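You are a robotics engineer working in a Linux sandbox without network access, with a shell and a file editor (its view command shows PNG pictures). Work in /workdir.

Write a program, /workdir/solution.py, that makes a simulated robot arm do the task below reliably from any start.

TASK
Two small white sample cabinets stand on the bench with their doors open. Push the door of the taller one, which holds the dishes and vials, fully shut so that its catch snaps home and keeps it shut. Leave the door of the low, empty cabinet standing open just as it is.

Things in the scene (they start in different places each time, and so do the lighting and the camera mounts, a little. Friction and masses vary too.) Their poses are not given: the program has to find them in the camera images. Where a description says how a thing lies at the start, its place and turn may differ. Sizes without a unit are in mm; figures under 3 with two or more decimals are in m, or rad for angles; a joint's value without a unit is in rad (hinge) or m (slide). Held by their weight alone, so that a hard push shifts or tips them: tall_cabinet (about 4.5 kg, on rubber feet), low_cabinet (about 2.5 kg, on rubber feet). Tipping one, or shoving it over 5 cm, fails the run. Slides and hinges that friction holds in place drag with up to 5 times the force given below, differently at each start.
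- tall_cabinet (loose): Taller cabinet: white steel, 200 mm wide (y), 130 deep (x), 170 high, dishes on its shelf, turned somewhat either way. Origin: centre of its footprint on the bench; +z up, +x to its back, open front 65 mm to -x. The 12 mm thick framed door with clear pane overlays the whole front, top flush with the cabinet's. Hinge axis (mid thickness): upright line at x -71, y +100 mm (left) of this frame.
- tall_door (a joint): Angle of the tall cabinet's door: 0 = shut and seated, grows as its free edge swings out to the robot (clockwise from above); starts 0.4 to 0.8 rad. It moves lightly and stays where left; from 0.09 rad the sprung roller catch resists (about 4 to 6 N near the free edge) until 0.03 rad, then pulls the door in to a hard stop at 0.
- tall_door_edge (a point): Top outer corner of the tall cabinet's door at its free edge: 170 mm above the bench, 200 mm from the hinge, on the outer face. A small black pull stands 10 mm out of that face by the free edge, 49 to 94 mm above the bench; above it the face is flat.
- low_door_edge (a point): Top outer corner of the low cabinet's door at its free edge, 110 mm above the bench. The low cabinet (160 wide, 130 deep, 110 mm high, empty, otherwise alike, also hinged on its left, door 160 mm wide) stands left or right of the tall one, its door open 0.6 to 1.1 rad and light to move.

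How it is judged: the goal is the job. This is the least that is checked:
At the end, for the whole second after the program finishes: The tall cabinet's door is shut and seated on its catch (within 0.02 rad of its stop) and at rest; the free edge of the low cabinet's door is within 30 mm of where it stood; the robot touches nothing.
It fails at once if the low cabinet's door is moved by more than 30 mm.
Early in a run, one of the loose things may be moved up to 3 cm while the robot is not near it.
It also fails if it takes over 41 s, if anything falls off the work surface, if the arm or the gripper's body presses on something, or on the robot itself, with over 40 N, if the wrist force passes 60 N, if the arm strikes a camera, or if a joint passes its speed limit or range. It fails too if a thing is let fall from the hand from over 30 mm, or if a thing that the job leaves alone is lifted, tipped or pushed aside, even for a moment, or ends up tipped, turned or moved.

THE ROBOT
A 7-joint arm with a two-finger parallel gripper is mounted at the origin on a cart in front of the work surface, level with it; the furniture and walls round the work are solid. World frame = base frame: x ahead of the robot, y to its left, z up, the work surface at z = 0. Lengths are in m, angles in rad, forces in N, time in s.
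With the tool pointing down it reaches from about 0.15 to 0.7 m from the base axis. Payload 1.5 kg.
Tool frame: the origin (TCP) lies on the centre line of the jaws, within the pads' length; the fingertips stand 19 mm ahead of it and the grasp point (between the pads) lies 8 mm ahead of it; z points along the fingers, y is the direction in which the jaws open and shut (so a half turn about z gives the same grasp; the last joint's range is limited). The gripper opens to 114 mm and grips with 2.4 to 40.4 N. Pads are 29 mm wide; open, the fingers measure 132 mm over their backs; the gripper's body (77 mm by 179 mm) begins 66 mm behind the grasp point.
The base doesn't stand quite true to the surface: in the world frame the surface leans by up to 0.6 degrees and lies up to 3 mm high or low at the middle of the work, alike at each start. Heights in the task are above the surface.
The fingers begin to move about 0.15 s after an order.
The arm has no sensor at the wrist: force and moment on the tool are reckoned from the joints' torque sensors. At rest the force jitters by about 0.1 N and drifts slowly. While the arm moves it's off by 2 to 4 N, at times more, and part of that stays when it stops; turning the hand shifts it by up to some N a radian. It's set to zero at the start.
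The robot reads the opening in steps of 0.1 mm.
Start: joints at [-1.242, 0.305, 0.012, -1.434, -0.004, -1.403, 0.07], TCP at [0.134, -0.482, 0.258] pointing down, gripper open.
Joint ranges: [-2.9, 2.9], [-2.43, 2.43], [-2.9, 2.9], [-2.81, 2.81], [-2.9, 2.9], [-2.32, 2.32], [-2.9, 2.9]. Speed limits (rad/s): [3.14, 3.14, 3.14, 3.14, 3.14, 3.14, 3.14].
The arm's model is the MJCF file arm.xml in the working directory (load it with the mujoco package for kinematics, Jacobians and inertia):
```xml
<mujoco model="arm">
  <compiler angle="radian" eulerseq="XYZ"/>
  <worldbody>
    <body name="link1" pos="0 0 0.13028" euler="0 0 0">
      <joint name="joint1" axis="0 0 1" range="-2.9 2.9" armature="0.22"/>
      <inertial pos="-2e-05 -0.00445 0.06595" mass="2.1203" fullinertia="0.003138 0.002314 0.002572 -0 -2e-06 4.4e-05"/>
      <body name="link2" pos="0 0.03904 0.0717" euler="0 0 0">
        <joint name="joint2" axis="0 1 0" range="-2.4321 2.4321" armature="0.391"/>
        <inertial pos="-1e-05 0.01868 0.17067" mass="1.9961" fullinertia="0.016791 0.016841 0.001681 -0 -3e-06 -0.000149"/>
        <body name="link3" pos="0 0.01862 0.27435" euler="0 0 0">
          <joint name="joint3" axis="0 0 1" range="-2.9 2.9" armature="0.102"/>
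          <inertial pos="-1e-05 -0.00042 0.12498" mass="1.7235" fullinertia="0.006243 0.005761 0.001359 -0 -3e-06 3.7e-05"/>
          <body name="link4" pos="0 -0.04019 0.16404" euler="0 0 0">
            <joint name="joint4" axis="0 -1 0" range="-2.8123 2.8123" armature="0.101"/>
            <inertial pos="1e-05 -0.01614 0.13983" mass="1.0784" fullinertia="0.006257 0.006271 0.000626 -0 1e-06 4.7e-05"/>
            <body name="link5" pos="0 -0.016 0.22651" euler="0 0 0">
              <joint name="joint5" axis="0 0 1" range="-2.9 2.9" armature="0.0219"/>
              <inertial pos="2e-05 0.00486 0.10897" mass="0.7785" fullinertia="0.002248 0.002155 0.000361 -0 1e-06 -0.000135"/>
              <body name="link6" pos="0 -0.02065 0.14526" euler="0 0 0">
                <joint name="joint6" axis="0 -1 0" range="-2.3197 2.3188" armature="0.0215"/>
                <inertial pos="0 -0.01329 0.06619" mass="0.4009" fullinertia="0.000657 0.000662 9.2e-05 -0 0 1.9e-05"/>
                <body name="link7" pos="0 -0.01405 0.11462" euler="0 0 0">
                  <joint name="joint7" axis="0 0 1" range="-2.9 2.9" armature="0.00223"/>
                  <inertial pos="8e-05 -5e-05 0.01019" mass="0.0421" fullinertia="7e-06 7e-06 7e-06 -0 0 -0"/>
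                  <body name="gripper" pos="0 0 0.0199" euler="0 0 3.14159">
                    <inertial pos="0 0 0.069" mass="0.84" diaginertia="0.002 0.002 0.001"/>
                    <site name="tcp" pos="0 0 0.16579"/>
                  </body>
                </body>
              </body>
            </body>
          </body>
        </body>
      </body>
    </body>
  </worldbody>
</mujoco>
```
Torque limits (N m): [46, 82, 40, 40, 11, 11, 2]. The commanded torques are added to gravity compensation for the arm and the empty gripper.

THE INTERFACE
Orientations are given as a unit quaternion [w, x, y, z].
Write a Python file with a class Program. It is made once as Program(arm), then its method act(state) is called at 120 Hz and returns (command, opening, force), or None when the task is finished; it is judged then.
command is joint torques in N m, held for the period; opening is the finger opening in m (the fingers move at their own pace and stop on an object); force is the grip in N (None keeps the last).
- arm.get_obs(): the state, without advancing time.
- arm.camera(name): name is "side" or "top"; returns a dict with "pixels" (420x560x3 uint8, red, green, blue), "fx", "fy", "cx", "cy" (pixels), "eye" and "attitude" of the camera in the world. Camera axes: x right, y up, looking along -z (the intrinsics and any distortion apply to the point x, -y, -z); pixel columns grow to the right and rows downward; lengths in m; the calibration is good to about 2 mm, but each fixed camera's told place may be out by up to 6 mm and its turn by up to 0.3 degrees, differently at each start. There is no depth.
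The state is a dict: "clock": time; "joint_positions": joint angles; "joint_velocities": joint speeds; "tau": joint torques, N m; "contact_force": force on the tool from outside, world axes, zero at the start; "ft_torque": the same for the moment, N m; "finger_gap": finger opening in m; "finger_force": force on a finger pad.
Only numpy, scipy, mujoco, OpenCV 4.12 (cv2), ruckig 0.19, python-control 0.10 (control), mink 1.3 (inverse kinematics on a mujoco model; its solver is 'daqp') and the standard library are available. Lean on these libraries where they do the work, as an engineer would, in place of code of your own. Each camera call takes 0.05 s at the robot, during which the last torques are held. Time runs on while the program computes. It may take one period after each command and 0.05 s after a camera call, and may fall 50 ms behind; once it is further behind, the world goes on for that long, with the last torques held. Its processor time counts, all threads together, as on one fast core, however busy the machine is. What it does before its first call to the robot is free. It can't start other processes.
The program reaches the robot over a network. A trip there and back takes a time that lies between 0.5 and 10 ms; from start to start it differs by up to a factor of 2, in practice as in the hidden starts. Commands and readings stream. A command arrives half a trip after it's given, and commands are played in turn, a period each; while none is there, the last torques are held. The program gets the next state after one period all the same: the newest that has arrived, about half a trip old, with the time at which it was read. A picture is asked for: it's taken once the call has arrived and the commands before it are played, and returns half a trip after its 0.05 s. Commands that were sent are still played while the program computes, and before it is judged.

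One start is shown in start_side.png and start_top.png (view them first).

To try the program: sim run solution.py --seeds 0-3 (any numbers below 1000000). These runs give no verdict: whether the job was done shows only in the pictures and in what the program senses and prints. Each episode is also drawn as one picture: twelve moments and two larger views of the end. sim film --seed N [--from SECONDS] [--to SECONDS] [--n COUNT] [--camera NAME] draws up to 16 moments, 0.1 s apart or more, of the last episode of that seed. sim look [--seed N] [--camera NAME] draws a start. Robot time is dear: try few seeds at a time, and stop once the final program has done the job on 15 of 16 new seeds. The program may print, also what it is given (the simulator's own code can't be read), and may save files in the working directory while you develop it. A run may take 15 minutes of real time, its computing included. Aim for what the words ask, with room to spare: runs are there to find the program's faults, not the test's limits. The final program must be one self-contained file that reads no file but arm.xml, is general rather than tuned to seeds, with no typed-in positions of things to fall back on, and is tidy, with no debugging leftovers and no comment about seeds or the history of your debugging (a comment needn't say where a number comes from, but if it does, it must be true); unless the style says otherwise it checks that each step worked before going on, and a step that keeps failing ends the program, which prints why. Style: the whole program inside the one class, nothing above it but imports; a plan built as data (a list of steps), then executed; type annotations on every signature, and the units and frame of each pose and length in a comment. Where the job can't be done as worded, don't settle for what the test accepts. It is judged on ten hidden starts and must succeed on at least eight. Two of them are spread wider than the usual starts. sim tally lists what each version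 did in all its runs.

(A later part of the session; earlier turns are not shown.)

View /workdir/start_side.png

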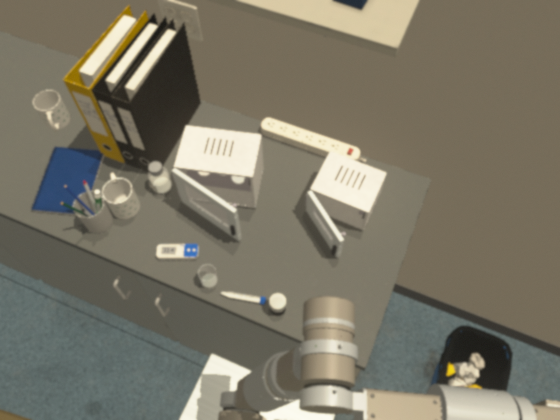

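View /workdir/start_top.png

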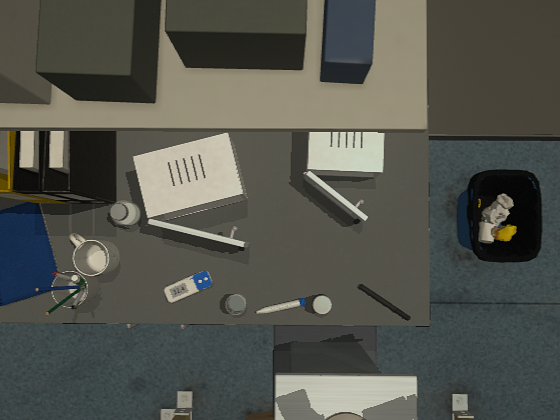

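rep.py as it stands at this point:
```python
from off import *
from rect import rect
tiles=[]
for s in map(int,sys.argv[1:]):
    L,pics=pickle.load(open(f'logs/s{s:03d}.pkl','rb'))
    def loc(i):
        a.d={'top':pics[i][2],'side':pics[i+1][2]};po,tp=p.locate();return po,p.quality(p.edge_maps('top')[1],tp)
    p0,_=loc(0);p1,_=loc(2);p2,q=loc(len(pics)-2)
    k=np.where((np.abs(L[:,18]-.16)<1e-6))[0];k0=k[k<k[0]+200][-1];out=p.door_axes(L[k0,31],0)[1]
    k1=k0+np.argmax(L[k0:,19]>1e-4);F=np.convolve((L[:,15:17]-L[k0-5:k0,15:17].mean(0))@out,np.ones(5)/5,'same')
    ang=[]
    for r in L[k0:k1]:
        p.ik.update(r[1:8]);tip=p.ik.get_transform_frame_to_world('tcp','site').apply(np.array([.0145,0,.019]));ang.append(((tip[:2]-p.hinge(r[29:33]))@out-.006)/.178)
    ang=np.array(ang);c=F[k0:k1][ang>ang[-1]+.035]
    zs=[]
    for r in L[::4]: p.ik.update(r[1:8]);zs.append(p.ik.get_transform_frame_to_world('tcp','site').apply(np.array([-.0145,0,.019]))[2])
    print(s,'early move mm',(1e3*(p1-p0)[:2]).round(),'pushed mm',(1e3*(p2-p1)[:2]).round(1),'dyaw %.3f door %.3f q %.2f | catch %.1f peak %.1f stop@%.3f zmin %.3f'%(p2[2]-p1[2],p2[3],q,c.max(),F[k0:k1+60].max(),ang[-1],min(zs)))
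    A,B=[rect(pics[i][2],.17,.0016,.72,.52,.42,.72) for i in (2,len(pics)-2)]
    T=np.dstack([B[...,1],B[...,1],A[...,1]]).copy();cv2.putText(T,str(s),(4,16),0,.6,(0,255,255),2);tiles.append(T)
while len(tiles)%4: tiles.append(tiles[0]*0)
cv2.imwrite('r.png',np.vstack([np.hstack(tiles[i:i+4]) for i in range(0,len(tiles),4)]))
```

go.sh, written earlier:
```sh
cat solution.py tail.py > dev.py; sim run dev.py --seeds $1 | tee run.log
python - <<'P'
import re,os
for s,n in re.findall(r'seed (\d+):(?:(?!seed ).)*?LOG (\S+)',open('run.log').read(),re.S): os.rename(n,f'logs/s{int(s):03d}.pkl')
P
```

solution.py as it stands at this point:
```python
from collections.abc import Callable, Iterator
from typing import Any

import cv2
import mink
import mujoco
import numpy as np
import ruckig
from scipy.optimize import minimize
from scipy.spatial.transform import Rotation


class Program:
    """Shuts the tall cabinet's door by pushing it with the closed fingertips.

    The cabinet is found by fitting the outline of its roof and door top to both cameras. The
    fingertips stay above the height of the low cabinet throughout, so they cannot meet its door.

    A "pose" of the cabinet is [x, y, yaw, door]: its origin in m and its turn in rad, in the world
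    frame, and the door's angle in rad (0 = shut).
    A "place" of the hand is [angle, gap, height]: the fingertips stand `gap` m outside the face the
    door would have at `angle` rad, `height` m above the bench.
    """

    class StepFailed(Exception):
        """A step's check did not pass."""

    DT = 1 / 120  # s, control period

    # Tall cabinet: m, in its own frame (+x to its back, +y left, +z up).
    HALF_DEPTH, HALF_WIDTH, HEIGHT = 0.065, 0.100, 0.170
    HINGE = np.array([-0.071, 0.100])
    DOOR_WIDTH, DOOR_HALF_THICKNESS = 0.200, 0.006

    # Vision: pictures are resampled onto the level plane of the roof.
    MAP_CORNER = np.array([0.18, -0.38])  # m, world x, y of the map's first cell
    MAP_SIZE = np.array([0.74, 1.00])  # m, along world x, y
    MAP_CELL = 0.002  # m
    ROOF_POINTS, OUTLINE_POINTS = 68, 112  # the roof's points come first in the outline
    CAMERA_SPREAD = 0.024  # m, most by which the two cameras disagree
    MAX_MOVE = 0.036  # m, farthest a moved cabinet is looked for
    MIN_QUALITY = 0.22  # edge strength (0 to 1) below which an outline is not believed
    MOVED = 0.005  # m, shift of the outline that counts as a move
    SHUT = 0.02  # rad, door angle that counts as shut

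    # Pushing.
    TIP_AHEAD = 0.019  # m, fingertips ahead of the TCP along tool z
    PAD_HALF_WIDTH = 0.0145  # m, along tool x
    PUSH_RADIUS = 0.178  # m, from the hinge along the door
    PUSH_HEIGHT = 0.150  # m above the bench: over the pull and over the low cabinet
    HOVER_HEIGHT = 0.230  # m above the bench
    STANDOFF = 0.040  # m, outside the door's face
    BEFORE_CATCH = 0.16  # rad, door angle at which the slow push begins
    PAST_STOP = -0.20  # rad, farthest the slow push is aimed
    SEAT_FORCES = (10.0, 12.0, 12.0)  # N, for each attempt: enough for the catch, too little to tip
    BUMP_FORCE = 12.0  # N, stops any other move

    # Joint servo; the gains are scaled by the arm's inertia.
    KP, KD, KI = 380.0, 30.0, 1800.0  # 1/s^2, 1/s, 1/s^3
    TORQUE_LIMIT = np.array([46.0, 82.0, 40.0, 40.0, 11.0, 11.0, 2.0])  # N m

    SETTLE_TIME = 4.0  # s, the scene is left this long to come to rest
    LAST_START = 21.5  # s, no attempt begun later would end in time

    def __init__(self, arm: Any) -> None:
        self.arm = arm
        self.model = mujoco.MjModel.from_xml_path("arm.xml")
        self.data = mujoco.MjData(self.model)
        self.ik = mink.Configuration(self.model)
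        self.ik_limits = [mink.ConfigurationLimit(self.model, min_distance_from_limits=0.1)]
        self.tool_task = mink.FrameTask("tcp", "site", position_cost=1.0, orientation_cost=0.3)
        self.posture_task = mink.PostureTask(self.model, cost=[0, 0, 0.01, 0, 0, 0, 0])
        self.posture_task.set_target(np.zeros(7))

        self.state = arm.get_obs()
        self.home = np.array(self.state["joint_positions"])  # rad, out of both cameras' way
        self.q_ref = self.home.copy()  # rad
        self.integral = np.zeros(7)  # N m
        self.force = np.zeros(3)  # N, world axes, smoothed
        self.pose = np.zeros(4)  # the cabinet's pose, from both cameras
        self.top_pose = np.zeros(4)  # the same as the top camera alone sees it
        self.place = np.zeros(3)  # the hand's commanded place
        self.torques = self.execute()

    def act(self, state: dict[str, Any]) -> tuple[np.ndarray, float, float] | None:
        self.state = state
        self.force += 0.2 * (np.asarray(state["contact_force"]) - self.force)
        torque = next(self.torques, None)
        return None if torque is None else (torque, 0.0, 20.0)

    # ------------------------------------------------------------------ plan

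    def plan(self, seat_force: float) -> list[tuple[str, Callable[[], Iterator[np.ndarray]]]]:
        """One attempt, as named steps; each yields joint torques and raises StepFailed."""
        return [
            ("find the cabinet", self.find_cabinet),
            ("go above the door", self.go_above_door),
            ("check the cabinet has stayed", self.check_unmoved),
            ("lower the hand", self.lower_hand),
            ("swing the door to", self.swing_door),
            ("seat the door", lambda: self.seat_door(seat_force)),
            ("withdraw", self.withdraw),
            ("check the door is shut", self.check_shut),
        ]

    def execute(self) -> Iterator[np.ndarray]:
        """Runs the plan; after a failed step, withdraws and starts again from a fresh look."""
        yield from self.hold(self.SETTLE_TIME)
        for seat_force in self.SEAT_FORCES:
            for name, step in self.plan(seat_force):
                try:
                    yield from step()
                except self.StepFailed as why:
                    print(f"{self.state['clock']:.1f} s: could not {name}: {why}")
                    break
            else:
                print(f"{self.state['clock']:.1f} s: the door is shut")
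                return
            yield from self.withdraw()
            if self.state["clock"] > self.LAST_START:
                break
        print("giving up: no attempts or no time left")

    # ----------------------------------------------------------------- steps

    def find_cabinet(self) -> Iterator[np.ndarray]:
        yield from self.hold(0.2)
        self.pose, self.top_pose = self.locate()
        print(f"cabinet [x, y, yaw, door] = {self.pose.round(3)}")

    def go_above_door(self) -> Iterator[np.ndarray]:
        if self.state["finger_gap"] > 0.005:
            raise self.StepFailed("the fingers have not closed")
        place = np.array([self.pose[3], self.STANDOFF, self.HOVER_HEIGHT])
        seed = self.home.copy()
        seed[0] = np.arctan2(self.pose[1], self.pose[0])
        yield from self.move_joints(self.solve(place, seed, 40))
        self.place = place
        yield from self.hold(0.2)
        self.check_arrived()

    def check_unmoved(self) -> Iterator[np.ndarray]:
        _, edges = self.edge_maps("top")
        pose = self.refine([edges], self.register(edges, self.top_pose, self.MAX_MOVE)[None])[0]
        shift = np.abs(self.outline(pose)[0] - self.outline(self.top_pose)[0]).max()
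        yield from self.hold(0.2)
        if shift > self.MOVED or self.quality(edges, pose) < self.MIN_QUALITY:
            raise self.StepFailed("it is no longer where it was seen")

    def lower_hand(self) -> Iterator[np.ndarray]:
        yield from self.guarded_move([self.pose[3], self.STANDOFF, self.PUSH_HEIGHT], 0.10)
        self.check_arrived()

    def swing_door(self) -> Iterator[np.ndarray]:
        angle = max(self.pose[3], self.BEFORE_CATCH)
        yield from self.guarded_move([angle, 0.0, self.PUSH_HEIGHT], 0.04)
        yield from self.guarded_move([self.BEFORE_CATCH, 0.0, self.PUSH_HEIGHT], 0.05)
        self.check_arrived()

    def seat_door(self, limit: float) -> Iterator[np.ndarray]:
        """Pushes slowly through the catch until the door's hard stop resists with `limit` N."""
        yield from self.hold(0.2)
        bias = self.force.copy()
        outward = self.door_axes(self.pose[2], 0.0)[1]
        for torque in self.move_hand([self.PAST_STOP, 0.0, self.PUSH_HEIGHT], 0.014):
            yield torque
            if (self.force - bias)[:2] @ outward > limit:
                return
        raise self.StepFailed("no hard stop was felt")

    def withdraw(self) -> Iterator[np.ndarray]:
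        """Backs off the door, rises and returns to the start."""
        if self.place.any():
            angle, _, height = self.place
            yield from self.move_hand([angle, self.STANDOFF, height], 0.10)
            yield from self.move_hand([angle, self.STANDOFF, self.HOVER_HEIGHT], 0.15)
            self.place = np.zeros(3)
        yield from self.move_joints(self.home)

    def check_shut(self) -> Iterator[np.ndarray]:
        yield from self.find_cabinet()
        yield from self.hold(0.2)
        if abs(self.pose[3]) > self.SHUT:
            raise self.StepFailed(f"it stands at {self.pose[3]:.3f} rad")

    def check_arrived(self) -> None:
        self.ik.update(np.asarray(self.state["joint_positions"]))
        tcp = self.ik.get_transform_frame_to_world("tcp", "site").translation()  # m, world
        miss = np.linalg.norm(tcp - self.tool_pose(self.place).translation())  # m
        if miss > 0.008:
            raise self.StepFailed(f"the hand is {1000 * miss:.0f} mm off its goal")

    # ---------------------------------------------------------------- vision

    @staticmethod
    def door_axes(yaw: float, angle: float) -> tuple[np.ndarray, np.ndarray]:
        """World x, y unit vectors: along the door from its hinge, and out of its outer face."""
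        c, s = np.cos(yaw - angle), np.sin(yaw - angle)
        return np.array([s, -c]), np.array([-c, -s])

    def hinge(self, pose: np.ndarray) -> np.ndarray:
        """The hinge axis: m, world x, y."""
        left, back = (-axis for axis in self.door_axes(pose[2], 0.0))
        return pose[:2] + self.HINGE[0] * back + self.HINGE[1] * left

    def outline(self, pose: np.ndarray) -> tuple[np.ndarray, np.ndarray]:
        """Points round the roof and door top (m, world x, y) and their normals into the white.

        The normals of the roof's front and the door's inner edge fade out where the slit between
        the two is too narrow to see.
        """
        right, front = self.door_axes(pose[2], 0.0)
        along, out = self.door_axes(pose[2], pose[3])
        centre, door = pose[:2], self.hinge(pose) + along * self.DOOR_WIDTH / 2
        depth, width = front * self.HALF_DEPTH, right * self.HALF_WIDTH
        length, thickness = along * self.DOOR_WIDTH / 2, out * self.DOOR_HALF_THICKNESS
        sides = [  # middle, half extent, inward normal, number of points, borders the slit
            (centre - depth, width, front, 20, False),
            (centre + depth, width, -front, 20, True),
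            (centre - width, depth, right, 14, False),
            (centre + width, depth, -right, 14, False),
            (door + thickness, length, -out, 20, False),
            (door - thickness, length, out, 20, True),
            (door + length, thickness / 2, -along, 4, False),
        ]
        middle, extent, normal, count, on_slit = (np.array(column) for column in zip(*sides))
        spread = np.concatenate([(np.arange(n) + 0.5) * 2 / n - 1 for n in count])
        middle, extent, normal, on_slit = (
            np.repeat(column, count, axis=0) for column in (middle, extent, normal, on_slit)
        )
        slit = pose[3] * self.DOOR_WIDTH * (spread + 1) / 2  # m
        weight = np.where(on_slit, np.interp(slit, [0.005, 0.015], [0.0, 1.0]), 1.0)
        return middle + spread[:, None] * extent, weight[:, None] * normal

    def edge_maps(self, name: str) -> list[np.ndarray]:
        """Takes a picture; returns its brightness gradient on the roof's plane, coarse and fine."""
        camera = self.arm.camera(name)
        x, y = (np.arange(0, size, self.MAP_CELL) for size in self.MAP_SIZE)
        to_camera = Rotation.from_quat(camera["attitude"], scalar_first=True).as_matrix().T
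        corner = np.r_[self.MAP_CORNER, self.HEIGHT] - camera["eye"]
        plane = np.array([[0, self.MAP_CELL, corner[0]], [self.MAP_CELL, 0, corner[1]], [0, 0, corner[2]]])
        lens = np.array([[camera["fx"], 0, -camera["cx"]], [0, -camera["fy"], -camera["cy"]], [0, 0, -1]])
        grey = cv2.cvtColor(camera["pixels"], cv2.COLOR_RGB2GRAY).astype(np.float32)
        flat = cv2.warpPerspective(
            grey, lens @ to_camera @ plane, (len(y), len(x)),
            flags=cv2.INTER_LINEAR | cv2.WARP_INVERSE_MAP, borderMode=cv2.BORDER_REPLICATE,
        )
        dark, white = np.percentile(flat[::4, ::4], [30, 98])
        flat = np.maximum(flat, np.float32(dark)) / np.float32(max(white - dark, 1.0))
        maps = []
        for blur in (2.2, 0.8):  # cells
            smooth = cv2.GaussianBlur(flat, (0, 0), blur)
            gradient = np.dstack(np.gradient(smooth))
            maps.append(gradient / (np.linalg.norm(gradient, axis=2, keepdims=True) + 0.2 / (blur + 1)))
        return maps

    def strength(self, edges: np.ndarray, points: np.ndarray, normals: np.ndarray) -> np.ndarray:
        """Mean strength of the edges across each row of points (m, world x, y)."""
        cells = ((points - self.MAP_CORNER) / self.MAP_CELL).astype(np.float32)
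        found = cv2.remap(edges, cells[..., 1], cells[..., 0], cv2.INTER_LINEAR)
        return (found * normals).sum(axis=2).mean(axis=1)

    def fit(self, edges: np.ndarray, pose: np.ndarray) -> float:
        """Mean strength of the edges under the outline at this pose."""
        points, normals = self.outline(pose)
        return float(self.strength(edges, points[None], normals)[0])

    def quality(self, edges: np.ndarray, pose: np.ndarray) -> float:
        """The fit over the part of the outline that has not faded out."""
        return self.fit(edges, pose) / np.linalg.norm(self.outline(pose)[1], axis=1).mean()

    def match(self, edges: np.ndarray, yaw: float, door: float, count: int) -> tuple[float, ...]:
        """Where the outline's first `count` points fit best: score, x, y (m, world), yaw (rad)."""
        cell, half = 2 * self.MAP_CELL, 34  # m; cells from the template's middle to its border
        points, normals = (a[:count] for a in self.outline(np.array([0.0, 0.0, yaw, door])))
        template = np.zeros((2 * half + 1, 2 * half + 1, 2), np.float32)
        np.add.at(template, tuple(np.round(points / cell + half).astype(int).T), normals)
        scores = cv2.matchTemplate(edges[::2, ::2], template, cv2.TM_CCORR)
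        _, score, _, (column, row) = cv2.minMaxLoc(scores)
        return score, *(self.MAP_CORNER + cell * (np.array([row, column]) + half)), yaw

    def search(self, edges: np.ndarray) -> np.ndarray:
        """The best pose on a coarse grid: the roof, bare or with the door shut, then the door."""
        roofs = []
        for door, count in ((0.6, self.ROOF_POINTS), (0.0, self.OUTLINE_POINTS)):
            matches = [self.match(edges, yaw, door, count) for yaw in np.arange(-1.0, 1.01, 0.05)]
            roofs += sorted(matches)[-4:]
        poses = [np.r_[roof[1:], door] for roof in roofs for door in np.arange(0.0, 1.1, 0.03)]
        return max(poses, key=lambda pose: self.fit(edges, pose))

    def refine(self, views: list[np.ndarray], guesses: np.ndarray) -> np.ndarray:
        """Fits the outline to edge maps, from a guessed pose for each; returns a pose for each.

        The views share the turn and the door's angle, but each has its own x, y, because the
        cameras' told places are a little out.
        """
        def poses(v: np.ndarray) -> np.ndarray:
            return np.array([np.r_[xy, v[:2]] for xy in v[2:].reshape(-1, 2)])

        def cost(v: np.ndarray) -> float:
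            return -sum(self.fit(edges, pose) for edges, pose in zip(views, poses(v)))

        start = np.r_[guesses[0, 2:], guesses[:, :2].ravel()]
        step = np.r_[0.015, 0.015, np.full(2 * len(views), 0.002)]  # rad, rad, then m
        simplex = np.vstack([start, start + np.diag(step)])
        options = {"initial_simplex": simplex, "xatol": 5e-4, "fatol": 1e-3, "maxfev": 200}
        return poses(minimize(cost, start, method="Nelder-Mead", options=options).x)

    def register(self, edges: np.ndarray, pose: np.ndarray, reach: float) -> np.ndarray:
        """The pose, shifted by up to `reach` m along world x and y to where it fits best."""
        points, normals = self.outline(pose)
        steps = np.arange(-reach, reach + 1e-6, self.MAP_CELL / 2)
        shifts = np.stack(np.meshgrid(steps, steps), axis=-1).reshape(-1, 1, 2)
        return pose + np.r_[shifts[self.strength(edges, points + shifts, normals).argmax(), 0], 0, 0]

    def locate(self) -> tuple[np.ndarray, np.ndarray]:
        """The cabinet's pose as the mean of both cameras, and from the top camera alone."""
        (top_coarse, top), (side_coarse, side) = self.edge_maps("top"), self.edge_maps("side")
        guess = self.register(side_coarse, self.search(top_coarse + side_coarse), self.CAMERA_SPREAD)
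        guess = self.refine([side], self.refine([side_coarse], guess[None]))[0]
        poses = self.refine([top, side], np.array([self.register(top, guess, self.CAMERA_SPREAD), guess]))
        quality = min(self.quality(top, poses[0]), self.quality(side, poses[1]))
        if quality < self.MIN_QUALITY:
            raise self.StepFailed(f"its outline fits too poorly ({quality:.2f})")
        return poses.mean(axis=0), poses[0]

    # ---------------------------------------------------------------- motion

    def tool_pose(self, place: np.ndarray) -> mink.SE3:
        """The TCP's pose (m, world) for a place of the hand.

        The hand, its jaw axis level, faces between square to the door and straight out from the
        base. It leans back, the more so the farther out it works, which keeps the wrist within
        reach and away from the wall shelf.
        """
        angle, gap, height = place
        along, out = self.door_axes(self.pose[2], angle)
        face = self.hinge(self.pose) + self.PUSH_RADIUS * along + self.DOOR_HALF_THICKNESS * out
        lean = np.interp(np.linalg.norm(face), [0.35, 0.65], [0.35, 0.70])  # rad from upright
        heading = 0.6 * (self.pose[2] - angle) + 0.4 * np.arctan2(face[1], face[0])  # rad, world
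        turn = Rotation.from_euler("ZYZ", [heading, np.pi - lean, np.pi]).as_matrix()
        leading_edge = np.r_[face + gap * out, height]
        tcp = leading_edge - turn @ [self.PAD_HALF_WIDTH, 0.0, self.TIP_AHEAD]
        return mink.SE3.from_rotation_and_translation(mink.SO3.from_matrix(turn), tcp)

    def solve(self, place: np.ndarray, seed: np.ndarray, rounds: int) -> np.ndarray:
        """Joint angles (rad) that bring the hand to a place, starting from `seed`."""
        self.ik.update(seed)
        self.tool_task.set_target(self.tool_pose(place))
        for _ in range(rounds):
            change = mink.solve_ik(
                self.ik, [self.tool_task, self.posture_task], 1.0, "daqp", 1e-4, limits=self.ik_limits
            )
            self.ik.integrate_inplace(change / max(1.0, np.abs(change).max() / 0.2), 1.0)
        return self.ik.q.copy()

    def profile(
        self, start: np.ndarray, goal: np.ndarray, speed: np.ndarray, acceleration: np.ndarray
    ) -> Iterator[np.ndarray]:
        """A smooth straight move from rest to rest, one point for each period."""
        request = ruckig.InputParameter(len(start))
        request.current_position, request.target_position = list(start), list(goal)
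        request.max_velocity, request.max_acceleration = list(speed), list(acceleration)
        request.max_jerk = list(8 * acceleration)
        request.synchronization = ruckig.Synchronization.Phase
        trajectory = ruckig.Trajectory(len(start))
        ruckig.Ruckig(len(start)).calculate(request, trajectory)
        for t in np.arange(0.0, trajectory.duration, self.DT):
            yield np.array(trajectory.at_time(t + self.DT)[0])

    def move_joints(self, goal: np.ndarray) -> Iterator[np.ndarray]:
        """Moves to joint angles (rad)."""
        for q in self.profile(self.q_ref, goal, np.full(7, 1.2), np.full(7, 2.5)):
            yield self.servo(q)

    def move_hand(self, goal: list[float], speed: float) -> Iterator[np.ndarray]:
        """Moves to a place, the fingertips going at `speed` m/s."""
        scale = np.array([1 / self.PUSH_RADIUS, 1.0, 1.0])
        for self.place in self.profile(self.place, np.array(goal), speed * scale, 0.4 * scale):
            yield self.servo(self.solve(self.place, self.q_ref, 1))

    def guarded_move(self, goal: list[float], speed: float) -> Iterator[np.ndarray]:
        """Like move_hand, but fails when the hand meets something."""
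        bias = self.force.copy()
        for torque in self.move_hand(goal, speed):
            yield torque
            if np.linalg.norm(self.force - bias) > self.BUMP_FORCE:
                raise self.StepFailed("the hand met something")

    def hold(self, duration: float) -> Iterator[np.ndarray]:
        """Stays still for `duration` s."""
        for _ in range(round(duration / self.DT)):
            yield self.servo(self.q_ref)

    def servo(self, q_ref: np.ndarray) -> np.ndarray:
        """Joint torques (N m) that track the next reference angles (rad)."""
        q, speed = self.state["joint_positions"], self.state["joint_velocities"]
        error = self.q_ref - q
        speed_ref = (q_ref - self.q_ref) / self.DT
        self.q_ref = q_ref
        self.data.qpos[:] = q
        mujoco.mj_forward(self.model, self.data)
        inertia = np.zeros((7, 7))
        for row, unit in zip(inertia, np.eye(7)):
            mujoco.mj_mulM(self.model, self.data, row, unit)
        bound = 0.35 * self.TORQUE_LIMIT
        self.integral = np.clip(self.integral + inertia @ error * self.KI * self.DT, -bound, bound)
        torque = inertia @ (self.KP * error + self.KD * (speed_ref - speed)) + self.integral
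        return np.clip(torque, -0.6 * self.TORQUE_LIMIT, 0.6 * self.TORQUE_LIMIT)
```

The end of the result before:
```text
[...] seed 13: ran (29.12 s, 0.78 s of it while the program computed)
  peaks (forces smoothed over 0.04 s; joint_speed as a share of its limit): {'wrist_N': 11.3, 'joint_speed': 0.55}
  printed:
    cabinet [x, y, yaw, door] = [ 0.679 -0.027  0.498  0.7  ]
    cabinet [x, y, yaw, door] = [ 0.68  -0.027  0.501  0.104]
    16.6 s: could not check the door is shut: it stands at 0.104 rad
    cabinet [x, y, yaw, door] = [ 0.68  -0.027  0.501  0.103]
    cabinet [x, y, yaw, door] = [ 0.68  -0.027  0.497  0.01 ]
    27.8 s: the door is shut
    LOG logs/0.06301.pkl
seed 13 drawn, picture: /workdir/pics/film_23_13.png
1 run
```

```bash
cd /workdir; bash go.sh 100-105 | grep -v -e LOG -e drawn; python rep.py 100 101 102 103 104 105
```

View /workdir/r.png

```text
seed 100: ran (19.75 s, 0.64 s of it while the program computed)
  peaks (forces smoothed over 0.04 s; joint_speed as a share of its limit): {'wrist_N': 9.57, 'joint_speed': 0.44}
  printed:
    cabinet [x, y, yaw, door] = [ 0.662  0.188 -0.229  0.482]
    cabinet [x, y, yaw, door] = [ 0.663  0.188 -0.222  0.008]
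    18.4 s: the door is shut
seed 101: ran (19.23 s, 0.47 s of it while the program computed)
  peaks (forces smoothed over 0.04 s; joint_speed as a share of its limit): {'wrist_N': 15.44, 'joint_speed': 0.43}
  printed:
    cabinet [x, y, yaw, door] = [0.601 0.054 0.205 0.631]
    cabinet [x, y, yaw, door] = [0.601 0.054 0.213 0.012]
    17.9 s: the door is shut
seed 102: ran (19.22 s, 0.41 s of it while the program computed)
  peaks (forces smoothed over 0.04 s; joint_speed as a share of its limit): {'wrist_N': 10.92, 'joint_speed': 0.43}
  printed:
    cabinet [x, y, yaw, door] = [0.602 0.071 0.27  0.655]
    cabinet [x, y, yaw, door] = [ 0.602  0.07   0.266 -0.007]
    17.9 s: the door is shut
seed 103: ran (19.16 s, 0.47 s of it while the program computed)
  peaks (forces smoothed over 0.04 s; joint_speed as a share of its limit): {'wrist_N': 15.53, 'joint_speed': 0.44}
  printed:
    cabinet [x, y, yaw, door] = [ 0.666 -0.056 -0.089  0.579]
    cabinet [x, y, yaw, door] = [ 0.666 -0.056 -0.093 -0.002]
    17.9 s: the door is shut
seed 104: ran (21.22 s, 0.44 s of it while the program computed)
  peaks (forces smoothed over 0.04 s; joint_speed as a share of its limit): {'wrist_N': 12.18, 'joint_speed': 0.43}
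  printed:
    cabinet [x, y, yaw, door] = [ 0.585  0.18  -0.516  0.727]
    cabinet [x, y, yaw, door] = [ 0.584  0.18  -0.517 -0.006]
    19.9 s: the door is shut
seed 105: ran (18.77 s, 0.38 s of it while the program computed)
  peaks (forces smoothed over 0.04 s; joint_speed as a share of its limit): {'wrist_N': 13.02, 'joint_speed': 0.45}
  printed:
    cabinet [x, y, yaw, door] = [0.641 0.029 0.619 0.625]
    cabinet [x, y, yaw, door] = [ 0.641  0.029  0.621 -0.002]
    17.5 s: the door is shut
6 run
100 early move mm [0. 0.] pushed mm [0.5 0. ] dyaw 0.006 door 0.008 q 0.42 | catch 8.8 peak 11.0 stop@-0.009 zmin 0.128
101 early move mm [-0. -0.] pushed mm [0.6 0.1] dyaw 0.008 door 0.012 q 0.61 | catch 3.5 peak 11.4 stop@0.001 zmin 0.131
102 early move mm [-0.  0.] pushed mm [-0.3 -0.1] dyaw -0.004 door -0.007 q 0.57 | catch 7.6 peak 10.7 stop@0.002 zmin 0.134
103 early move mm [0. 0.] pushed mm [-0.3 -0.1] dyaw -0.004 door -0.002 q 0.48 | catch 4.7 peak 11.4 stop@-0.024 zmin 0.130
104 early move mm [-0. -0.] pushed mm [-0.1  0. ] dyaw -0.001 door -0.006 q 0.67 | catch 7.3 peak 12.2 stop@-0.030 zmin 0.130
105 early move mm [0. 0.] pushed mm [0.  0.2] dyaw 0.002 door -0.002 q 0.49 | catch 4.4 peak 11.4 stop@0.008 zmin 0.131
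```

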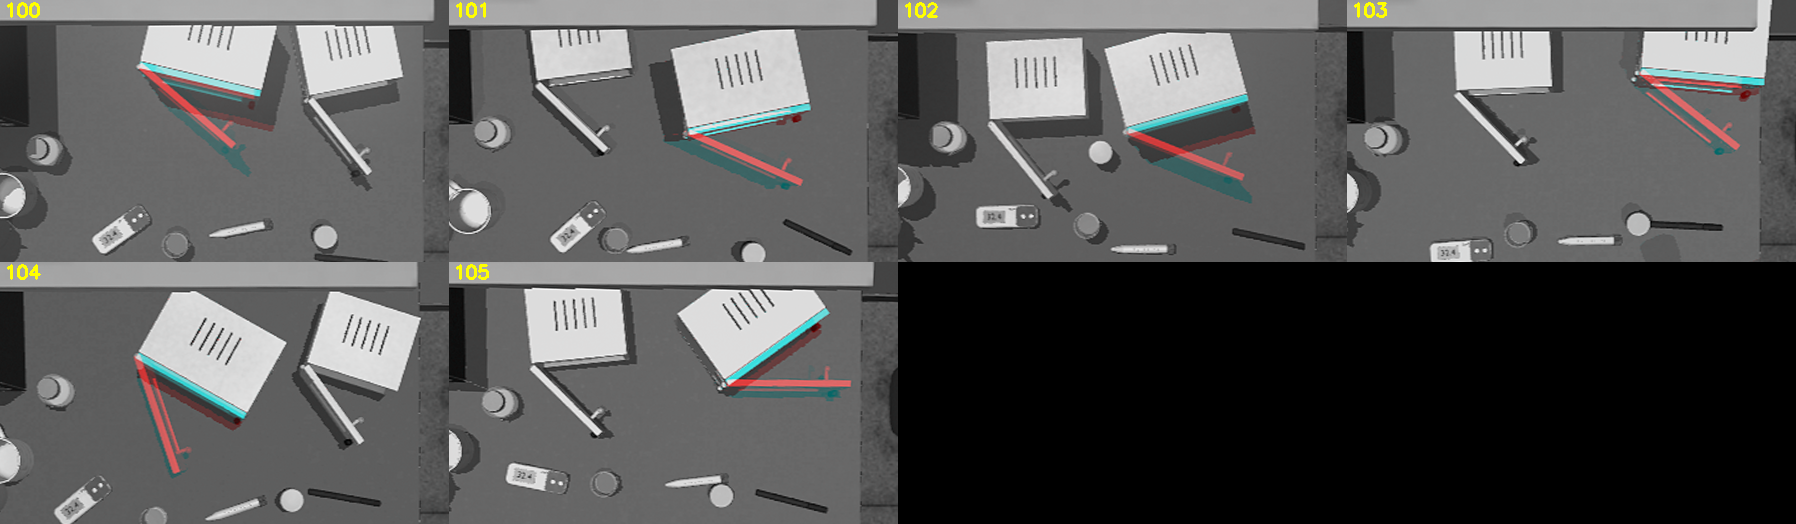

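```bash
cd /workdir; python - <<'E'
s=open('solution.py').read()
def rep(a,b):
    global s
    assert a in s,a
    s=s.replace(a,b)
rep("from typing import Any","from functools import partial\nfrom typing import Any")
rep("lambda: self.seat_door(seat_force)","partial(self.seat_door, seat_force)")
rep("self.place = np.zeros(3)  # the hand's commanded place","self.place: np.ndarray | None = None  # the hand's commanded place, while at the door")
rep("if self.place.any():","if self.place is not None:")
rep("            self.place = np.zeros(3)\n","            self.place = None\n")
rep('''        for self.place in self.profile(self.place, np.array(goal), speed * scale, 0.4 * scale):
            yield self.servo(self.solve(self.place, self.q_ref, 1))''','''        for place in self.profile(self.place, np.array(goal), speed * scale, 0.4 * scale):
            self.place = place
            yield self.servo(self.solve(place, self.q_ref, 1))''')
rep('''            ("withdraw", self.withdraw),
            ("check the door is shut", self.check_shut),''','''            ("withdraw", self.withdraw),
            ("confirm the arm is clear", self.check_clear),
            ("confirm the door is shut", self.check_shut),''')
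rep('"check the cabinet has stayed"','"confirm the cabinet has stayed"')
rep('''    def check_shut(''','''    def check_clear(self) -> Iterator[np.ndarray]:
        yield from self.hold(0.1)
        if np.abs(self.state["joint_positions"] - self.home).max() > 0.15:  # rad
            raise self.StepFailed("it has not come back to its start")

    def check_shut(''')
rep('''        if self.state["finger_gap"] > 0.005:''','''        if self.state["finger_gap"] > 0.005:  # m''')
rep("if miss > 0.008:","if miss > self.ARRIVED:")
rep("    BUMP_FORCE =","    ARRIVED = 0.008  # m, most by which the TCP may miss its goal\n    BUMP_FORCE =")
rep("    SEAT_FORCES =","    FREE_SPEED, SWING_SPEED, SEAT_SPEED = 0.10, 0.05, 0.014  # m/s, of the fingertips\n    SEAT_FORCES =")
rep("self.PUSH_HEIGHT], 0.10)","self.PUSH_HEIGHT], self.FREE_SPEED)");rep("height], 0.10)","height], self.FREE_SPEED)");rep("self.HOVER_HEIGHT], 0.15)","self.HOVER_HEIGHT], self.FREE_SPEED)")
rep("], 0.04)","], self.SWING_SPEED)");rep("], 0.05)","], self.SWING_SPEED)");rep("], 0.014)","], self.SEAT_SPEED)")
rep("        shift = np.abs(self.outline(pose)[0] - self.outline(self.top_pose)[0]).max()\n","        shift = np.abs(self.outline(pose)[0] - self.outline(self.top_pose)[0]).max()  # m\n")
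rep('''        plane = np.array([[0, self.MAP_CELL, corner[0]], [self.MAP_CELL, 0, corner[1]], [0, 0, corner[2]]])
        lens = np.array([[camera["fx"], 0, -camera["cx"]], [0, -camera["fy"], -camera["cy"]], [0, 0, -1]])
''','''        plane = np.column_stack([[0, self.MAP_CELL, 0], [self.MAP_CELL, 0, 0], corner])
        fx, fy, cx, cy = (camera[key] for key in ("fx", "fy", "cx", "cy"))  # pixels
        lens = np.array([[fx, 0, -cx], [0, -fy, -cy], [0, 0, -1]])
''')
rep('''self.HEIGHT] - camera["eye"]''','''self.HEIGHT] - camera["eye"]  # m, world axes''')
rep('''            maps.append(gradient / (np.linalg.norm(gradient, axis=2, keepdims=True) + 0.2 / (blur + 1)))''','''            slope = np.linalg.norm(gradient, axis=2, keepdims=True)
            maps.append(gradient / (slope + 0.2 / (blur + 1)))  # saturates, so no one edge rules''')
rep('''        face = self.hinge(self.pose) + self.PUSH_RADIUS * along + self.DOOR_HALF_THICKNESS * out
''','''        offset = self.PUSH_RADIUS * along + self.DOOR_HALF_THICKNESS * out  # m, world x, y
        face = self.hinge(self.pose) + offset  # m, world x, y of the point pushed
''')
rep("np.r_[face + gap * out, height]","np.r_[face + gap * out, height]  # m, world")
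rep("0.0, self.TIP_AHEAD]","0.0, self.TIP_AHEAD]  # m, world")
rep('''"""Moves to joint angles (rad)."""''','''"""Moves to joint angles (rad), at up to 1.2 rad/s and 2.5 rad/s^2."""''')
rep("        centre, door = pose[:2], self.hinge(pose) + along * self.DOOR_WIDTH / 2\n","        centre, door = pose[:2], self.hinge(pose) + along * self.DOOR_WIDTH / 2  # m, world x, y\n")
rep("    PUSH_RADIUS = 0.178  # m, from the hinge along the door","    PUSH_RADIUS = 0.178  # m, from the hinge along the door")
open('solution.py','w').write(s)
E
cat >> tail.py <<'E'
_loc=Program.locate
def _l(s):
    a,b=_loc(s)
    if not hasattr(s,'_done'): s._done=1; d=np.array([.02,-.02,0,0]); return a+d,b+d
    return a,b
Program.locate=_l
E
bash go.sh 11; cp tail0.py tail.py; cat solution.py; awk 'length>105' solution.py
```

```text
seed 11: stopped at 25.86 s: the program stopped with an error, or used up its computing time (25.86 s, 0.69 s of it while the program computed)
  peaks (forces smoothed over 0.04 s; joint_speed as a share of its limit): {'wrist_N': 14.58, 'joint_speed': 0.44}
  printed:
    Traceback (most recent call last):
      File "/workdir/dev.py", line 441, in act
        n='logs/%.5f.pkl'%abs(s.pics[1][2]['eye'][0]); _pk.dump((np.array(s.log),s.pics),open(n,'wb')); print('LOG',n)
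                                                                 ~~~~~~~~^^^^^^^
    ValueError: setting an array element with a sequence. The requested array has an inhomogeneous shape after 1 dimensions. The detected shape was (2960,) + inhomogeneous part.
    cabinet [x, y, yaw, door] = [ 0.547  0.188 -0.614  0.652]
    7.6 s: could not confirm the cabinet has stayed: it is no longer where it was seen
    cabinet [x, y, yaw, door] = [ 0.527  0.208 -0.615  0.651]
    cabinet [x, y, yaw, door] = [ 0.528  0.207 -0.616 -0.001]
    25.9 s: the door is shut
seed 11 drawn, picture: /workdir/pics/film_30_11.png
1 run
from collections.abc import Callable, Iterator
from functools import partial
from typing import Any

import cv2
import mink
import mujoco
import numpy as np
import ruckig
from scipy.optimize import minimize
from scipy.spatial.transform import Rotation


class Program:
    """Shuts the tall cabinet's door by pushing it with the closed fingertips.

    The cabinet is found by fitting the outline of its roof and door top to both cameras. The
    fingertips stay above the height of the low cabinet throughout, so they cannot meet its door.

    A "pose" of the cabinet is [x, y, yaw, door]: its origin in m and its turn in rad, in the world
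    frame, and the door's angle in rad (0 = shut).
    A "place" of the hand is [angle, gap, height]: the fingertips stand `gap` m outside the face the
    door would have at `angle` rad, `height` m above the bench.
    """

    class StepFailed(Exception):
        """A step's check did not pass."""

    DT = 1 / 120  # s, control period

    # Tall cabinet: m, in its own frame (+x to its back, +y left, +z up).
    HALF_DEPTH, HALF_WIDTH, HEIGHT = 0.065, 0.100, 0.170
    HINGE = np.array([-0.071, 0.100])
    DOOR_WIDTH, DOOR_HALF_THICKNESS = 0.200, 0.006

    # Vision: pictures are resampled onto the level plane of the roof.
    MAP_CORNER = np.array([0.18, -0.38])  # m, world x, y of the map's first cell
    MAP_SIZE = np.array([0.74, 1.00])  # m, along world x, y
    MAP_CELL = 0.002  # m
    ROOF_POINTS, OUTLINE_POINTS = 68, 112  # the roof's points come first in the outline
    CAMERA_SPREAD = 0.024  # m, most by which the two cameras disagree
    MAX_MOVE = 0.036  # m, farthest a moved cabinet is looked for
    MIN_QUALITY = 0.22  # edge strength (0 to 1) below which an outline is not believed
    MOVED = 0.005  # m, shift of the outline that counts as a move
    SHUT = 0.02  # rad, door angle that counts as shut

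    # Pushing.
    TIP_AHEAD = 0.019  # m, fingertips ahead of the TCP along tool z
    PAD_HALF_WIDTH = 0.0145  # m, along tool x
    PUSH_RADIUS = 0.178  # m, from the hinge along the door
    PUSH_HEIGHT = 0.150  # m above the bench: over the pull and over the low cabinet
    HOVER_HEIGHT = 0.230  # m above the bench
    STANDOFF = 0.040  # m, outside the door's face
    BEFORE_CATCH = 0.16  # rad, door angle at which the slow push begins
    PAST_STOP = -0.20  # rad, farthest the slow push is aimed
    FREE_SPEED, SWING_SPEED, SEAT_SPEED = 0.10, 0.05, 0.014  # m/s, of the fingertips
    SEAT_FORCES = (10.0, 12.0, 12.0)  # N, for each attempt: enough for the catch, too little to tip
    ARRIVED = 0.008  # m, most by which the TCP may miss its goal
    BUMP_FORCE = 12.0  # N, stops any other move

    # Joint servo; the gains are scaled by the arm's inertia.
    KP, KD, KI = 380.0, 30.0, 1800.0  # 1/s^2, 1/s, 1/s^3
    TORQUE_LIMIT = np.array([46.0, 82.0, 40.0, 40.0, 11.0, 11.0, 2.0])  # N m

    SETTLE_TIME = 4.0  # s, the scene is left this long to come to rest
    LAST_START = 21.5  # s, no attempt begun later would end in time

    def __init__(self, arm: Any) -> None:
        self.arm = arm
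        self.model = mujoco.MjModel.from_xml_path("arm.xml")
        self.data = mujoco.MjData(self.model)
        self.ik = mink.Configuration(self.model)
        self.ik_limits = [mink.ConfigurationLimit(self.model, min_distance_from_limits=0.1)]
        self.tool_task = mink.FrameTask("tcp", "site", position_cost=1.0, orientation_cost=0.3)
        self.posture_task = mink.PostureTask(self.model, cost=[0, 0, 0.01, 0, 0, 0, 0])
        self.posture_task.set_target(np.zeros(7))

        self.state = arm.get_obs()
        self.home = np.array(self.state["joint_positions"])  # rad, out of both cameras' way
        self.q_ref = self.home.copy()  # rad
        self.integral = np.zeros(7)  # N m
        self.force = np.zeros(3)  # N, world axes, smoothed
        self.pose = np.zeros(4)  # the cabinet's pose, from both cameras
        self.top_pose = np.zeros(4)  # the same as the top camera alone sees it
        self.place: np.ndarray | None = None  # the hand's commanded place, while at the door
        self.torques = self.execute()

    def act(self, state: dict[str, Any]) -> tuple[np.ndarray, float, float] | None:
        self.state = state
        self.force += 0.2 * (np.asarray(state["contact_force"]) - self.force)
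        torque = next(self.torques, None)
        return None if torque is None else (torque, 0.0, 20.0)

    # ------------------------------------------------------------------ plan

    def plan(self, seat_force: float) -> list[tuple[str, Callable[[], Iterator[np.ndarray]]]]:
        """One attempt, as named steps; each yields joint torques and raises StepFailed."""
        return [
            ("find the cabinet", self.find_cabinet),
            ("go above the door", self.go_above_door),
            ("confirm the cabinet has stayed", self.check_unmoved),
            ("lower the hand", self.lower_hand),
            ("swing the door to", self.swing_door),
            ("seat the door", partial(self.seat_door, seat_force)),
            ("withdraw", self.withdraw),
            ("confirm the arm is clear", self.check_clear),
            ("confirm the door is shut", self.check_shut),
        ]

    def execute(self) -> Iterator[np.ndarray]:
        """Runs the plan; after a failed step, withdraws and starts again from a fresh look."""
        yield from self.hold(self.SETTLE_TIME)
        for seat_force in self.SEAT_FORCES:
            for name, step in self.plan(seat_force):
                try:
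                    yield from step()
                except self.StepFailed as why:
                    print(f"{self.state['clock']:.1f} s: could not {name}: {why}")
                    break
            else:
                print(f"{self.state['clock']:.1f} s: the door is shut")
                return
            yield from self.withdraw()
            if self.state["clock"] > self.LAST_START:
                break
        print("giving up: no attempts or no time left")

    # ----------------------------------------------------------------- steps

    def find_cabinet(self) -> Iterator[np.ndarray]:
        yield from self.hold(0.2)
        self.pose, self.top_pose = self.locate()
        print(f"cabinet [x, y, yaw, door] = {self.pose.round(3)}")

    def go_above_door(self) -> Iterator[np.ndarray]:
        if self.state["finger_gap"] > 0.005:  # m
            raise self.StepFailed("the fingers have not closed")
        place = np.array([self.pose[3], self.STANDOFF, self.HOVER_HEIGHT])
        seed = self.home.copy()
        seed[0] = np.arctan2(self.pose[1], self.pose[0])
        yield from self.move_joints(self.solve(place, seed, 40))
        self.place = place
        yield from self.hold(0.2)
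        self.check_arrived()

    def check_unmoved(self) -> Iterator[np.ndarray]:
        _, edges = self.edge_maps("top")
        pose = self.refine([edges], self.register(edges, self.top_pose, self.MAX_MOVE)[None])[0]
        shift = np.abs(self.outline(pose)[0] - self.outline(self.top_pose)[0]).max()  # m
        yield from self.hold(0.2)
        if shift > self.MOVED or self.quality(edges, pose) < self.MIN_QUALITY:
            raise self.StepFailed("it is no longer where it was seen")

    def lower_hand(self) -> Iterator[np.ndarray]:
        yield from self.guarded_move([self.pose[3], self.STANDOFF, self.PUSH_HEIGHT], self.FREE_SPEED)
        self.check_arrived()

    def swing_door(self) -> Iterator[np.ndarray]:
        angle = max(self.pose[3], self.BEFORE_CATCH)
        yield from self.guarded_move([angle, 0.0, self.PUSH_HEIGHT], self.SWING_SPEED)
        yield from self.guarded_move([self.BEFORE_CATCH, 0.0, self.PUSH_HEIGHT], self.SWING_SPEED)
        self.check_arrived()

    def seat_door(self, limit: float) -> Iterator[np.ndarray]:
        """Pushes slowly through the catch until the door's hard stop resists with `limit` N."""
        yield from self.hold(0.2)
        bias = self.force.copy()
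        outward = self.door_axes(self.pose[2], 0.0)[1]
        for torque in self.move_hand([self.PAST_STOP, 0.0, self.PUSH_HEIGHT], self.SEAT_SPEED):
            yield torque
            if (self.force - bias)[:2] @ outward > limit:
                return
        raise self.StepFailed("no hard stop was felt")

    def withdraw(self) -> Iterator[np.ndarray]:
        """Backs off the door, rises and returns to the start."""
        if self.place is not None:
            angle, _, height = self.place
            yield from self.move_hand([angle, self.STANDOFF, height], self.FREE_SPEED)
            yield from self.move_hand([angle, self.STANDOFF, self.HOVER_HEIGHT], self.FREE_SPEED)
            self.place = None
        yield from self.move_joints(self.home)

    def check_clear(self) -> Iterator[np.ndarray]:
        yield from self.hold(0.1)
        if np.abs(self.state["joint_positions"] - self.home).max() > 0.15:  # rad
            raise self.StepFailed("it has not come back to its start")

    def check_shut(self) -> Iterator[np.ndarray]:
        yield from self.find_cabinet()
        yield from self.hold(0.2)
        if abs(self.pose[3]) > self.SHUT:
            raise self.StepFailed(f"it stands at {self.pose[3]:.3f} rad")

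    def check_arrived(self) -> None:
        self.ik.update(np.asarray(self.state["joint_positions"]))
        tcp = self.ik.get_transform_frame_to_world("tcp", "site").translation()  # m, world
        miss = np.linalg.norm(tcp - self.tool_pose(self.place).translation())  # m
        if miss > self.ARRIVED:
            raise self.StepFailed(f"the hand is {1000 * miss:.0f} mm off its goal")

    # ---------------------------------------------------------------- vision

    @staticmethod
    def door_axes(yaw: float, angle: float) -> tuple[np.ndarray, np.ndarray]:
        """World x, y unit vectors: along the door from its hinge, and out of its outer face."""
        c, s = np.cos(yaw - angle), np.sin(yaw - angle)
        return np.array([s, -c]), np.array([-c, -s])

    def hinge(self, pose: np.ndarray) -> np.ndarray:
        """The hinge axis: m, world x, y."""
        left, back = (-axis for axis in self.door_axes(pose[2], 0.0))
        return pose[:2] + self.HINGE[0] * back + self.HINGE[1] * left

    def outline(self, pose: np.ndarray) -> tuple[np.ndarray, np.ndarray]:
        """Points round the roof and door top (m, world x, y) and their normals into the white.

        The normals of the roof's front and the door's inner edge fade out where the slit between
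        the two is too narrow to see.
        """
        right, front = self.door_axes(pose[2], 0.0)
        along, out = self.door_axes(pose[2], pose[3])
        centre, door = pose[:2], self.hinge(pose) + along * self.DOOR_WIDTH / 2  # m, world x, y
        depth, width = front * self.HALF_DEPTH, right * self.HALF_WIDTH
        length, thickness = along * self.DOOR_WIDTH / 2, out * self.DOOR_HALF_THICKNESS
        sides = [  # middle, half extent, inward normal, number of points, borders the slit
            (centre - depth, width, front, 20, False),
            (centre + depth, width, -front, 20, True),
            (centre - width, depth, right, 14, False),
            (centre + width, depth, -right, 14, False),
            (door + thickness, length, -out, 20, False),
            (door - thickness, length, out, 20, True),
            (door + length, thickness / 2, -along, 4, False),
        ]
        middle, extent, normal, count, on_slit = (np.array(column) for column in zip(*sides))
        spread = np.concatenate([(np.arange(n) + 0.5) * 2 / n - 1 for n in count])
        middle, extent, normal, on_slit = (
            np.repeat(column, count, axis=0) for column in (middle, extent, normal, on_slit)
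        )
        slit = pose[3] * self.DOOR_WIDTH * (spread + 1) / 2  # m
        weight = np.where(on_slit, np.interp(slit, [0.005, 0.015], [0.0, 1.0]), 1.0)
        return middle + spread[:, None] * extent, weight[:, None] * normal

    def edge_maps(self, name: str) -> list[np.ndarray]:
        """Takes a picture; returns its brightness gradient on the roof's plane, coarse and fine."""
        camera = self.arm.camera(name)
        x, y = (np.arange(0, size, self.MAP_CELL) for size in self.MAP_SIZE)
        to_camera = Rotation.from_quat(camera["attitude"], scalar_first=True).as_matrix().T
        corner = np.r_[self.MAP_CORNER, self.HEIGHT] - camera["eye"]  # m, world axes
        plane = np.column_stack([[0, self.MAP_CELL, 0], [self.MAP_CELL, 0, 0], corner])
        fx, fy, cx, cy = (camera[key] for key in ("fx", "fy", "cx", "cy"))  # pixels
        lens = np.array([[fx, 0, -cx], [0, -fy, -cy], [0, 0, -1]])
        grey = cv2.cvtColor(camera["pixels"], cv2.COLOR_RGB2GRAY).astype(np.float32)
        flat = cv2.warpPerspective(
            grey, lens @ to_camera @ plane, (len(y), len(x)),
            flags=cv2.INTER_LINEAR | cv2.WARP_INVERSE_MAP, borderMode=cv2.BORDER_REPLICATE,
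        )
        dark, white = np.percentile(flat[::4, ::4], [30, 98])
        flat = np.maximum(flat, np.float32(dark)) / np.float32(max(white - dark, 1.0))
        maps = []
        for blur in (2.2, 0.8):  # cells
            smooth = cv2.GaussianBlur(flat, (0, 0), blur)
            gradient = np.dstack(np.gradient(smooth))
            slope = np.linalg.norm(gradient, axis=2, keepdims=True)
            maps.append(gradient / (slope + 0.2 / (blur + 1)))  # saturates, so no one edge rules
        return maps

    def strength(self, edges: np.ndarray, points: np.ndarray, normals: np.ndarray) -> np.ndarray:
        """Mean strength of the edges across each row of points (m, world x, y)."""
        cells = ((points - self.MAP_CORNER) / self.MAP_CELL).astype(np.float32)
        found = cv2.remap(edges, cells[..., 1], cells[..., 0], cv2.INTER_LINEAR)
        return (found * normals).sum(axis=2).mean(axis=1)

    def fit(self, edges: np.ndarray, pose: np.ndarray) -> float:
        """Mean strength of the edges under the outline at this pose."""
        points, normals = self.outline(pose)
        return float(self.strength(edges, points[None], normals)[0])

    def quality(self, edges: np.ndarray, pose: np.ndarray) -> float:
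        """The fit over the part of the outline that has not faded out."""
        return self.fit(edges, pose) / np.linalg.norm(self.outline(pose)[1], axis=1).mean()

    def match(self, edges: np.ndarray, yaw: float, door: float, count: int) -> tuple[float, ...]:
        """Where the outline's first `count` points fit best: score, x, y (m, world), yaw (rad)."""
        cell, half = 2 * self.MAP_CELL, 34  # m; cells from the template's middle to its border
        points, normals = (a[:count] for a in self.outline(np.array([0.0, 0.0, yaw, door])))
        template = np.zeros((2 * half + 1, 2 * half + 1, 2), np.float32)
        np.add.at(template, tuple(np.round(points / cell + half).astype(int).T), normals)
        scores = cv2.matchTemplate(edges[::2, ::2], template, cv2.TM_CCORR)
        _, score, _, (column, row) = cv2.minMaxLoc(scores)
        return score, *(self.MAP_CORNER + cell * (np.array([row, column]) + half)), yaw

    def search(self, edges: np.ndarray) -> np.ndarray:
        """The best pose on a coarse grid: the roof, bare or with the door shut, then the door."""
        roofs = []
        for door, count in ((0.6, self.ROOF_POINTS), (0.0, self.OUTLINE_POINTS)):
            matches = [self.match(edges, yaw, door, count) for yaw in np.arange(-1.0, 1.01, 0.05)]
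            roofs += sorted(matches)[-4:]
        poses = [np.r_[roof[1:], door] for roof in roofs for door in np.arange(0.0, 1.1, 0.03)]
        return max(poses, key=lambda pose: self.fit(edges, pose))

    def refine(self, views: list[np.ndarray], guesses: np.ndarray) -> np.ndarray:
        """Fits the outline to edge maps, from a guessed pose for each; returns a pose for each.

        The views share the turn and the door's angle, but each has its own x, y, because the
        cameras' told places are a little out.
        """
        def poses(v: np.ndarray) -> np.ndarray:
            return np.array([np.r_[xy, v[:2]] for xy in v[2:].reshape(-1, 2)])

        def cost(v: np.ndarray) -> float:
            return -sum(self.fit(edges, pose) for edges, pose in zip(views, poses(v)))

        start = np.r_[guesses[0, 2:], guesses[:, :2].ravel()]
        step = np.r_[0.015, 0.015, np.full(2 * len(views), 0.002)]  # rad, rad, then m
        simplex = np.vstack([start, start + np.diag(step)])
        options = {"initial_simplex": simplex, "xatol": 5e-4, "fatol": 1e-3, "maxfev": 200}
        return poses(minimize(cost, start, method="Nelder-Mead", options=options).x)

    def register(self, edges: np.ndarray, pose: np.ndarray, reach: float) -> np.ndarray:
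        """The pose, shifted by up to `reach` m along world x and y to where it fits best."""
        points, normals = self.outline(pose)
        steps = np.arange(-reach, reach + 1e-6, self.MAP_CELL / 2)
        shifts = np.stack(np.meshgrid(steps, steps), axis=-1).reshape(-1, 1, 2)
        return pose + np.r_[shifts[self.strength(edges, points + shifts, normals).argmax(), 0], 0, 0]

    def locate(self) -> tuple[np.ndarray, np.ndarray]:
        """The cabinet's pose as the mean of both cameras, and from the top camera alone."""
        (top_coarse, top), (side_coarse, side) = self.edge_maps("top"), self.edge_maps("side")
        guess = self.register(side_coarse, self.search(top_coarse + side_coarse), self.CAMERA_SPREAD)
        guess = self.refine([side], self.refine([side_coarse], guess[None]))[0]
        poses = self.refine([top, side], np.array([self.register(top, guess, self.CAMERA_SPREAD), guess]))
        quality = min(self.quality(top, poses[0]), self.quality(side, poses[1]))
        if quality < self.MIN_QUALITY:
            raise self.StepFailed(f"its outline fits too poorly ({quality:.2f})")
        return poses.mean(axis=0), poses[0]

    # ---------------------------------------------------------------- motion

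    def tool_pose(self, place: np.ndarray) -> mink.SE3:
        """The TCP's pose (m, world) for a place of the hand.

        The hand, its jaw axis level, faces between square to the door and straight out from the
        base. It leans back, the more so the farther out it works, which keeps the wrist within
        reach and away from the wall shelf.
        """
        angle, gap, height = place
        along, out = self.door_axes(self.pose[2], angle)
        offset = self.PUSH_RADIUS * along + self.DOOR_HALF_THICKNESS * out  # m, world x, y
        face = self.hinge(self.pose) + offset  # m, world x, y of the point pushed
        lean = np.interp(np.linalg.norm(face), [0.35, 0.65], [0.35, 0.70])  # rad from upright
        heading = 0.6 * (self.pose[2] - angle) + 0.4 * np.arctan2(face[1], face[0])  # rad, world
        turn = Rotation.from_euler("ZYZ", [heading, np.pi - lean, np.pi]).as_matrix()
        leading_edge = np.r_[face + gap * out, height]  # m, world
        tcp = leading_edge - turn @ [self.PAD_HALF_WIDTH, 0.0, self.TIP_AHEAD]  # m, world
        return mink.SE3.from_rotation_and_translation(mink.SO3.from_matrix(turn), tcp)

    def solve(self, place: np.ndarray, seed: np.ndarray, rounds: int) -> np.ndarray:
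        """Joint angles (rad) that bring the hand to a place, starting from `seed`."""
        self.ik.update(seed)
        self.tool_task.set_target(self.tool_pose(place))
        for _ in range(rounds):
            change = mink.solve_ik(
                self.ik, [self.tool_task, self.posture_task], 1.0, "daqp", 1e-4, limits=self.ik_limits
            )
            self.ik.integrate_inplace(change / max(1.0, np.abs(change).max() / 0.2), 1.0)
        return self.ik.q.copy()

    def profile(
        self, start: np.ndarray, goal: np.ndarray, speed: np.ndarray, acceleration: np.ndarray
    ) -> Iterator[np.ndarray]:
        """A smooth straight move from rest to rest, one point for each period."""
        request = ruckig.InputParameter(len(start))
        request.current_position, request.target_position = list(start), list(goal)
        request.max_velocity, request.max_acceleration = list(speed), list(acceleration)
        request.max_jerk = list(8 * acceleration)
        request.synchronization = ruckig.Synchronization.Phase
        trajectory = ruckig.Trajectory(len(start))
        ruckig.Ruckig(len(start)).calculate(request, trajectory)
        for t in np.arange(0.0, trajectory.duration, self.DT):
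            yield np.array(trajectory.at_time(t + self.DT)[0])

    def move_joints(self, goal: np.ndarray) -> Iterator[np.ndarray]:
        """Moves to joint angles (rad), at up to 1.2 rad/s and 2.5 rad/s^2."""
        for q in self.profile(self.q_ref, goal, np.full(7, 1.2), np.full(7, 2.5)):
            yield self.servo(q)

    def move_hand(self, goal: list[float], speed: float) -> Iterator[np.ndarray]:
        """Moves to a place, the fingertips going at `speed` m/s."""
        scale = np.array([1 / self.PUSH_RADIUS, 1.0, 1.0])
        for place in self.profile(self.place, np.array(goal), speed * scale, 0.4 * scale):
            self.place = place
            yield self.servo(self.solve(place, self.q_ref, 1))

    def guarded_move(self, goal: list[float], speed: float) -> Iterator[np.ndarray]:
        """Like move_hand, but fails when the hand meets something."""
        bias = self.force.copy()
        for torque in self.move_hand(goal, speed):
            yield torque
            if np.linalg.norm(self.force - bias) > self.BUMP_FORCE:
                raise self.StepFailed("the hand met something")

    def hold(self, duration: float) -> Iterator[np.ndarray]:
        """Stays still for `duration` s."""
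        for _ in range(round(duration / self.DT)):
            yield self.servo(self.q_ref)

    def servo(self, q_ref: np.ndarray) -> np.ndarray:
        """Joint torques (N m) that track the next reference angles (rad)."""
        q, speed = self.state["joint_positions"], self.state["joint_velocities"]
        error = self.q_ref - q
        speed_ref = (q_ref - self.q_ref) / self.DT
        self.q_ref = q_ref
        self.data.qpos[:] = q
        mujoco.mj_forward(self.model, self.data)
        inertia = np.zeros((7, 7))
        for row, unit in zip(inertia, np.eye(7)):
            mujoco.mj_mulM(self.model, self.data, row, unit)
        bound = 0.35 * self.TORQUE_LIMIT
        self.integral = np.clip(self.integral + inertia @ error * self.KI * self.DT, -bound, bound)
        torque = inertia @ (self.KP * error + self.KD * (speed_ref - speed)) + self.integral
        return np.clip(torque, -0.6 * self.TORQUE_LIMIT, 0.6 * self.TORQUE_LIMIT)
        poses = self.refine([top, side], np.array([self.register(top, guess, self.CAMERA_SPREAD), guess]))
```

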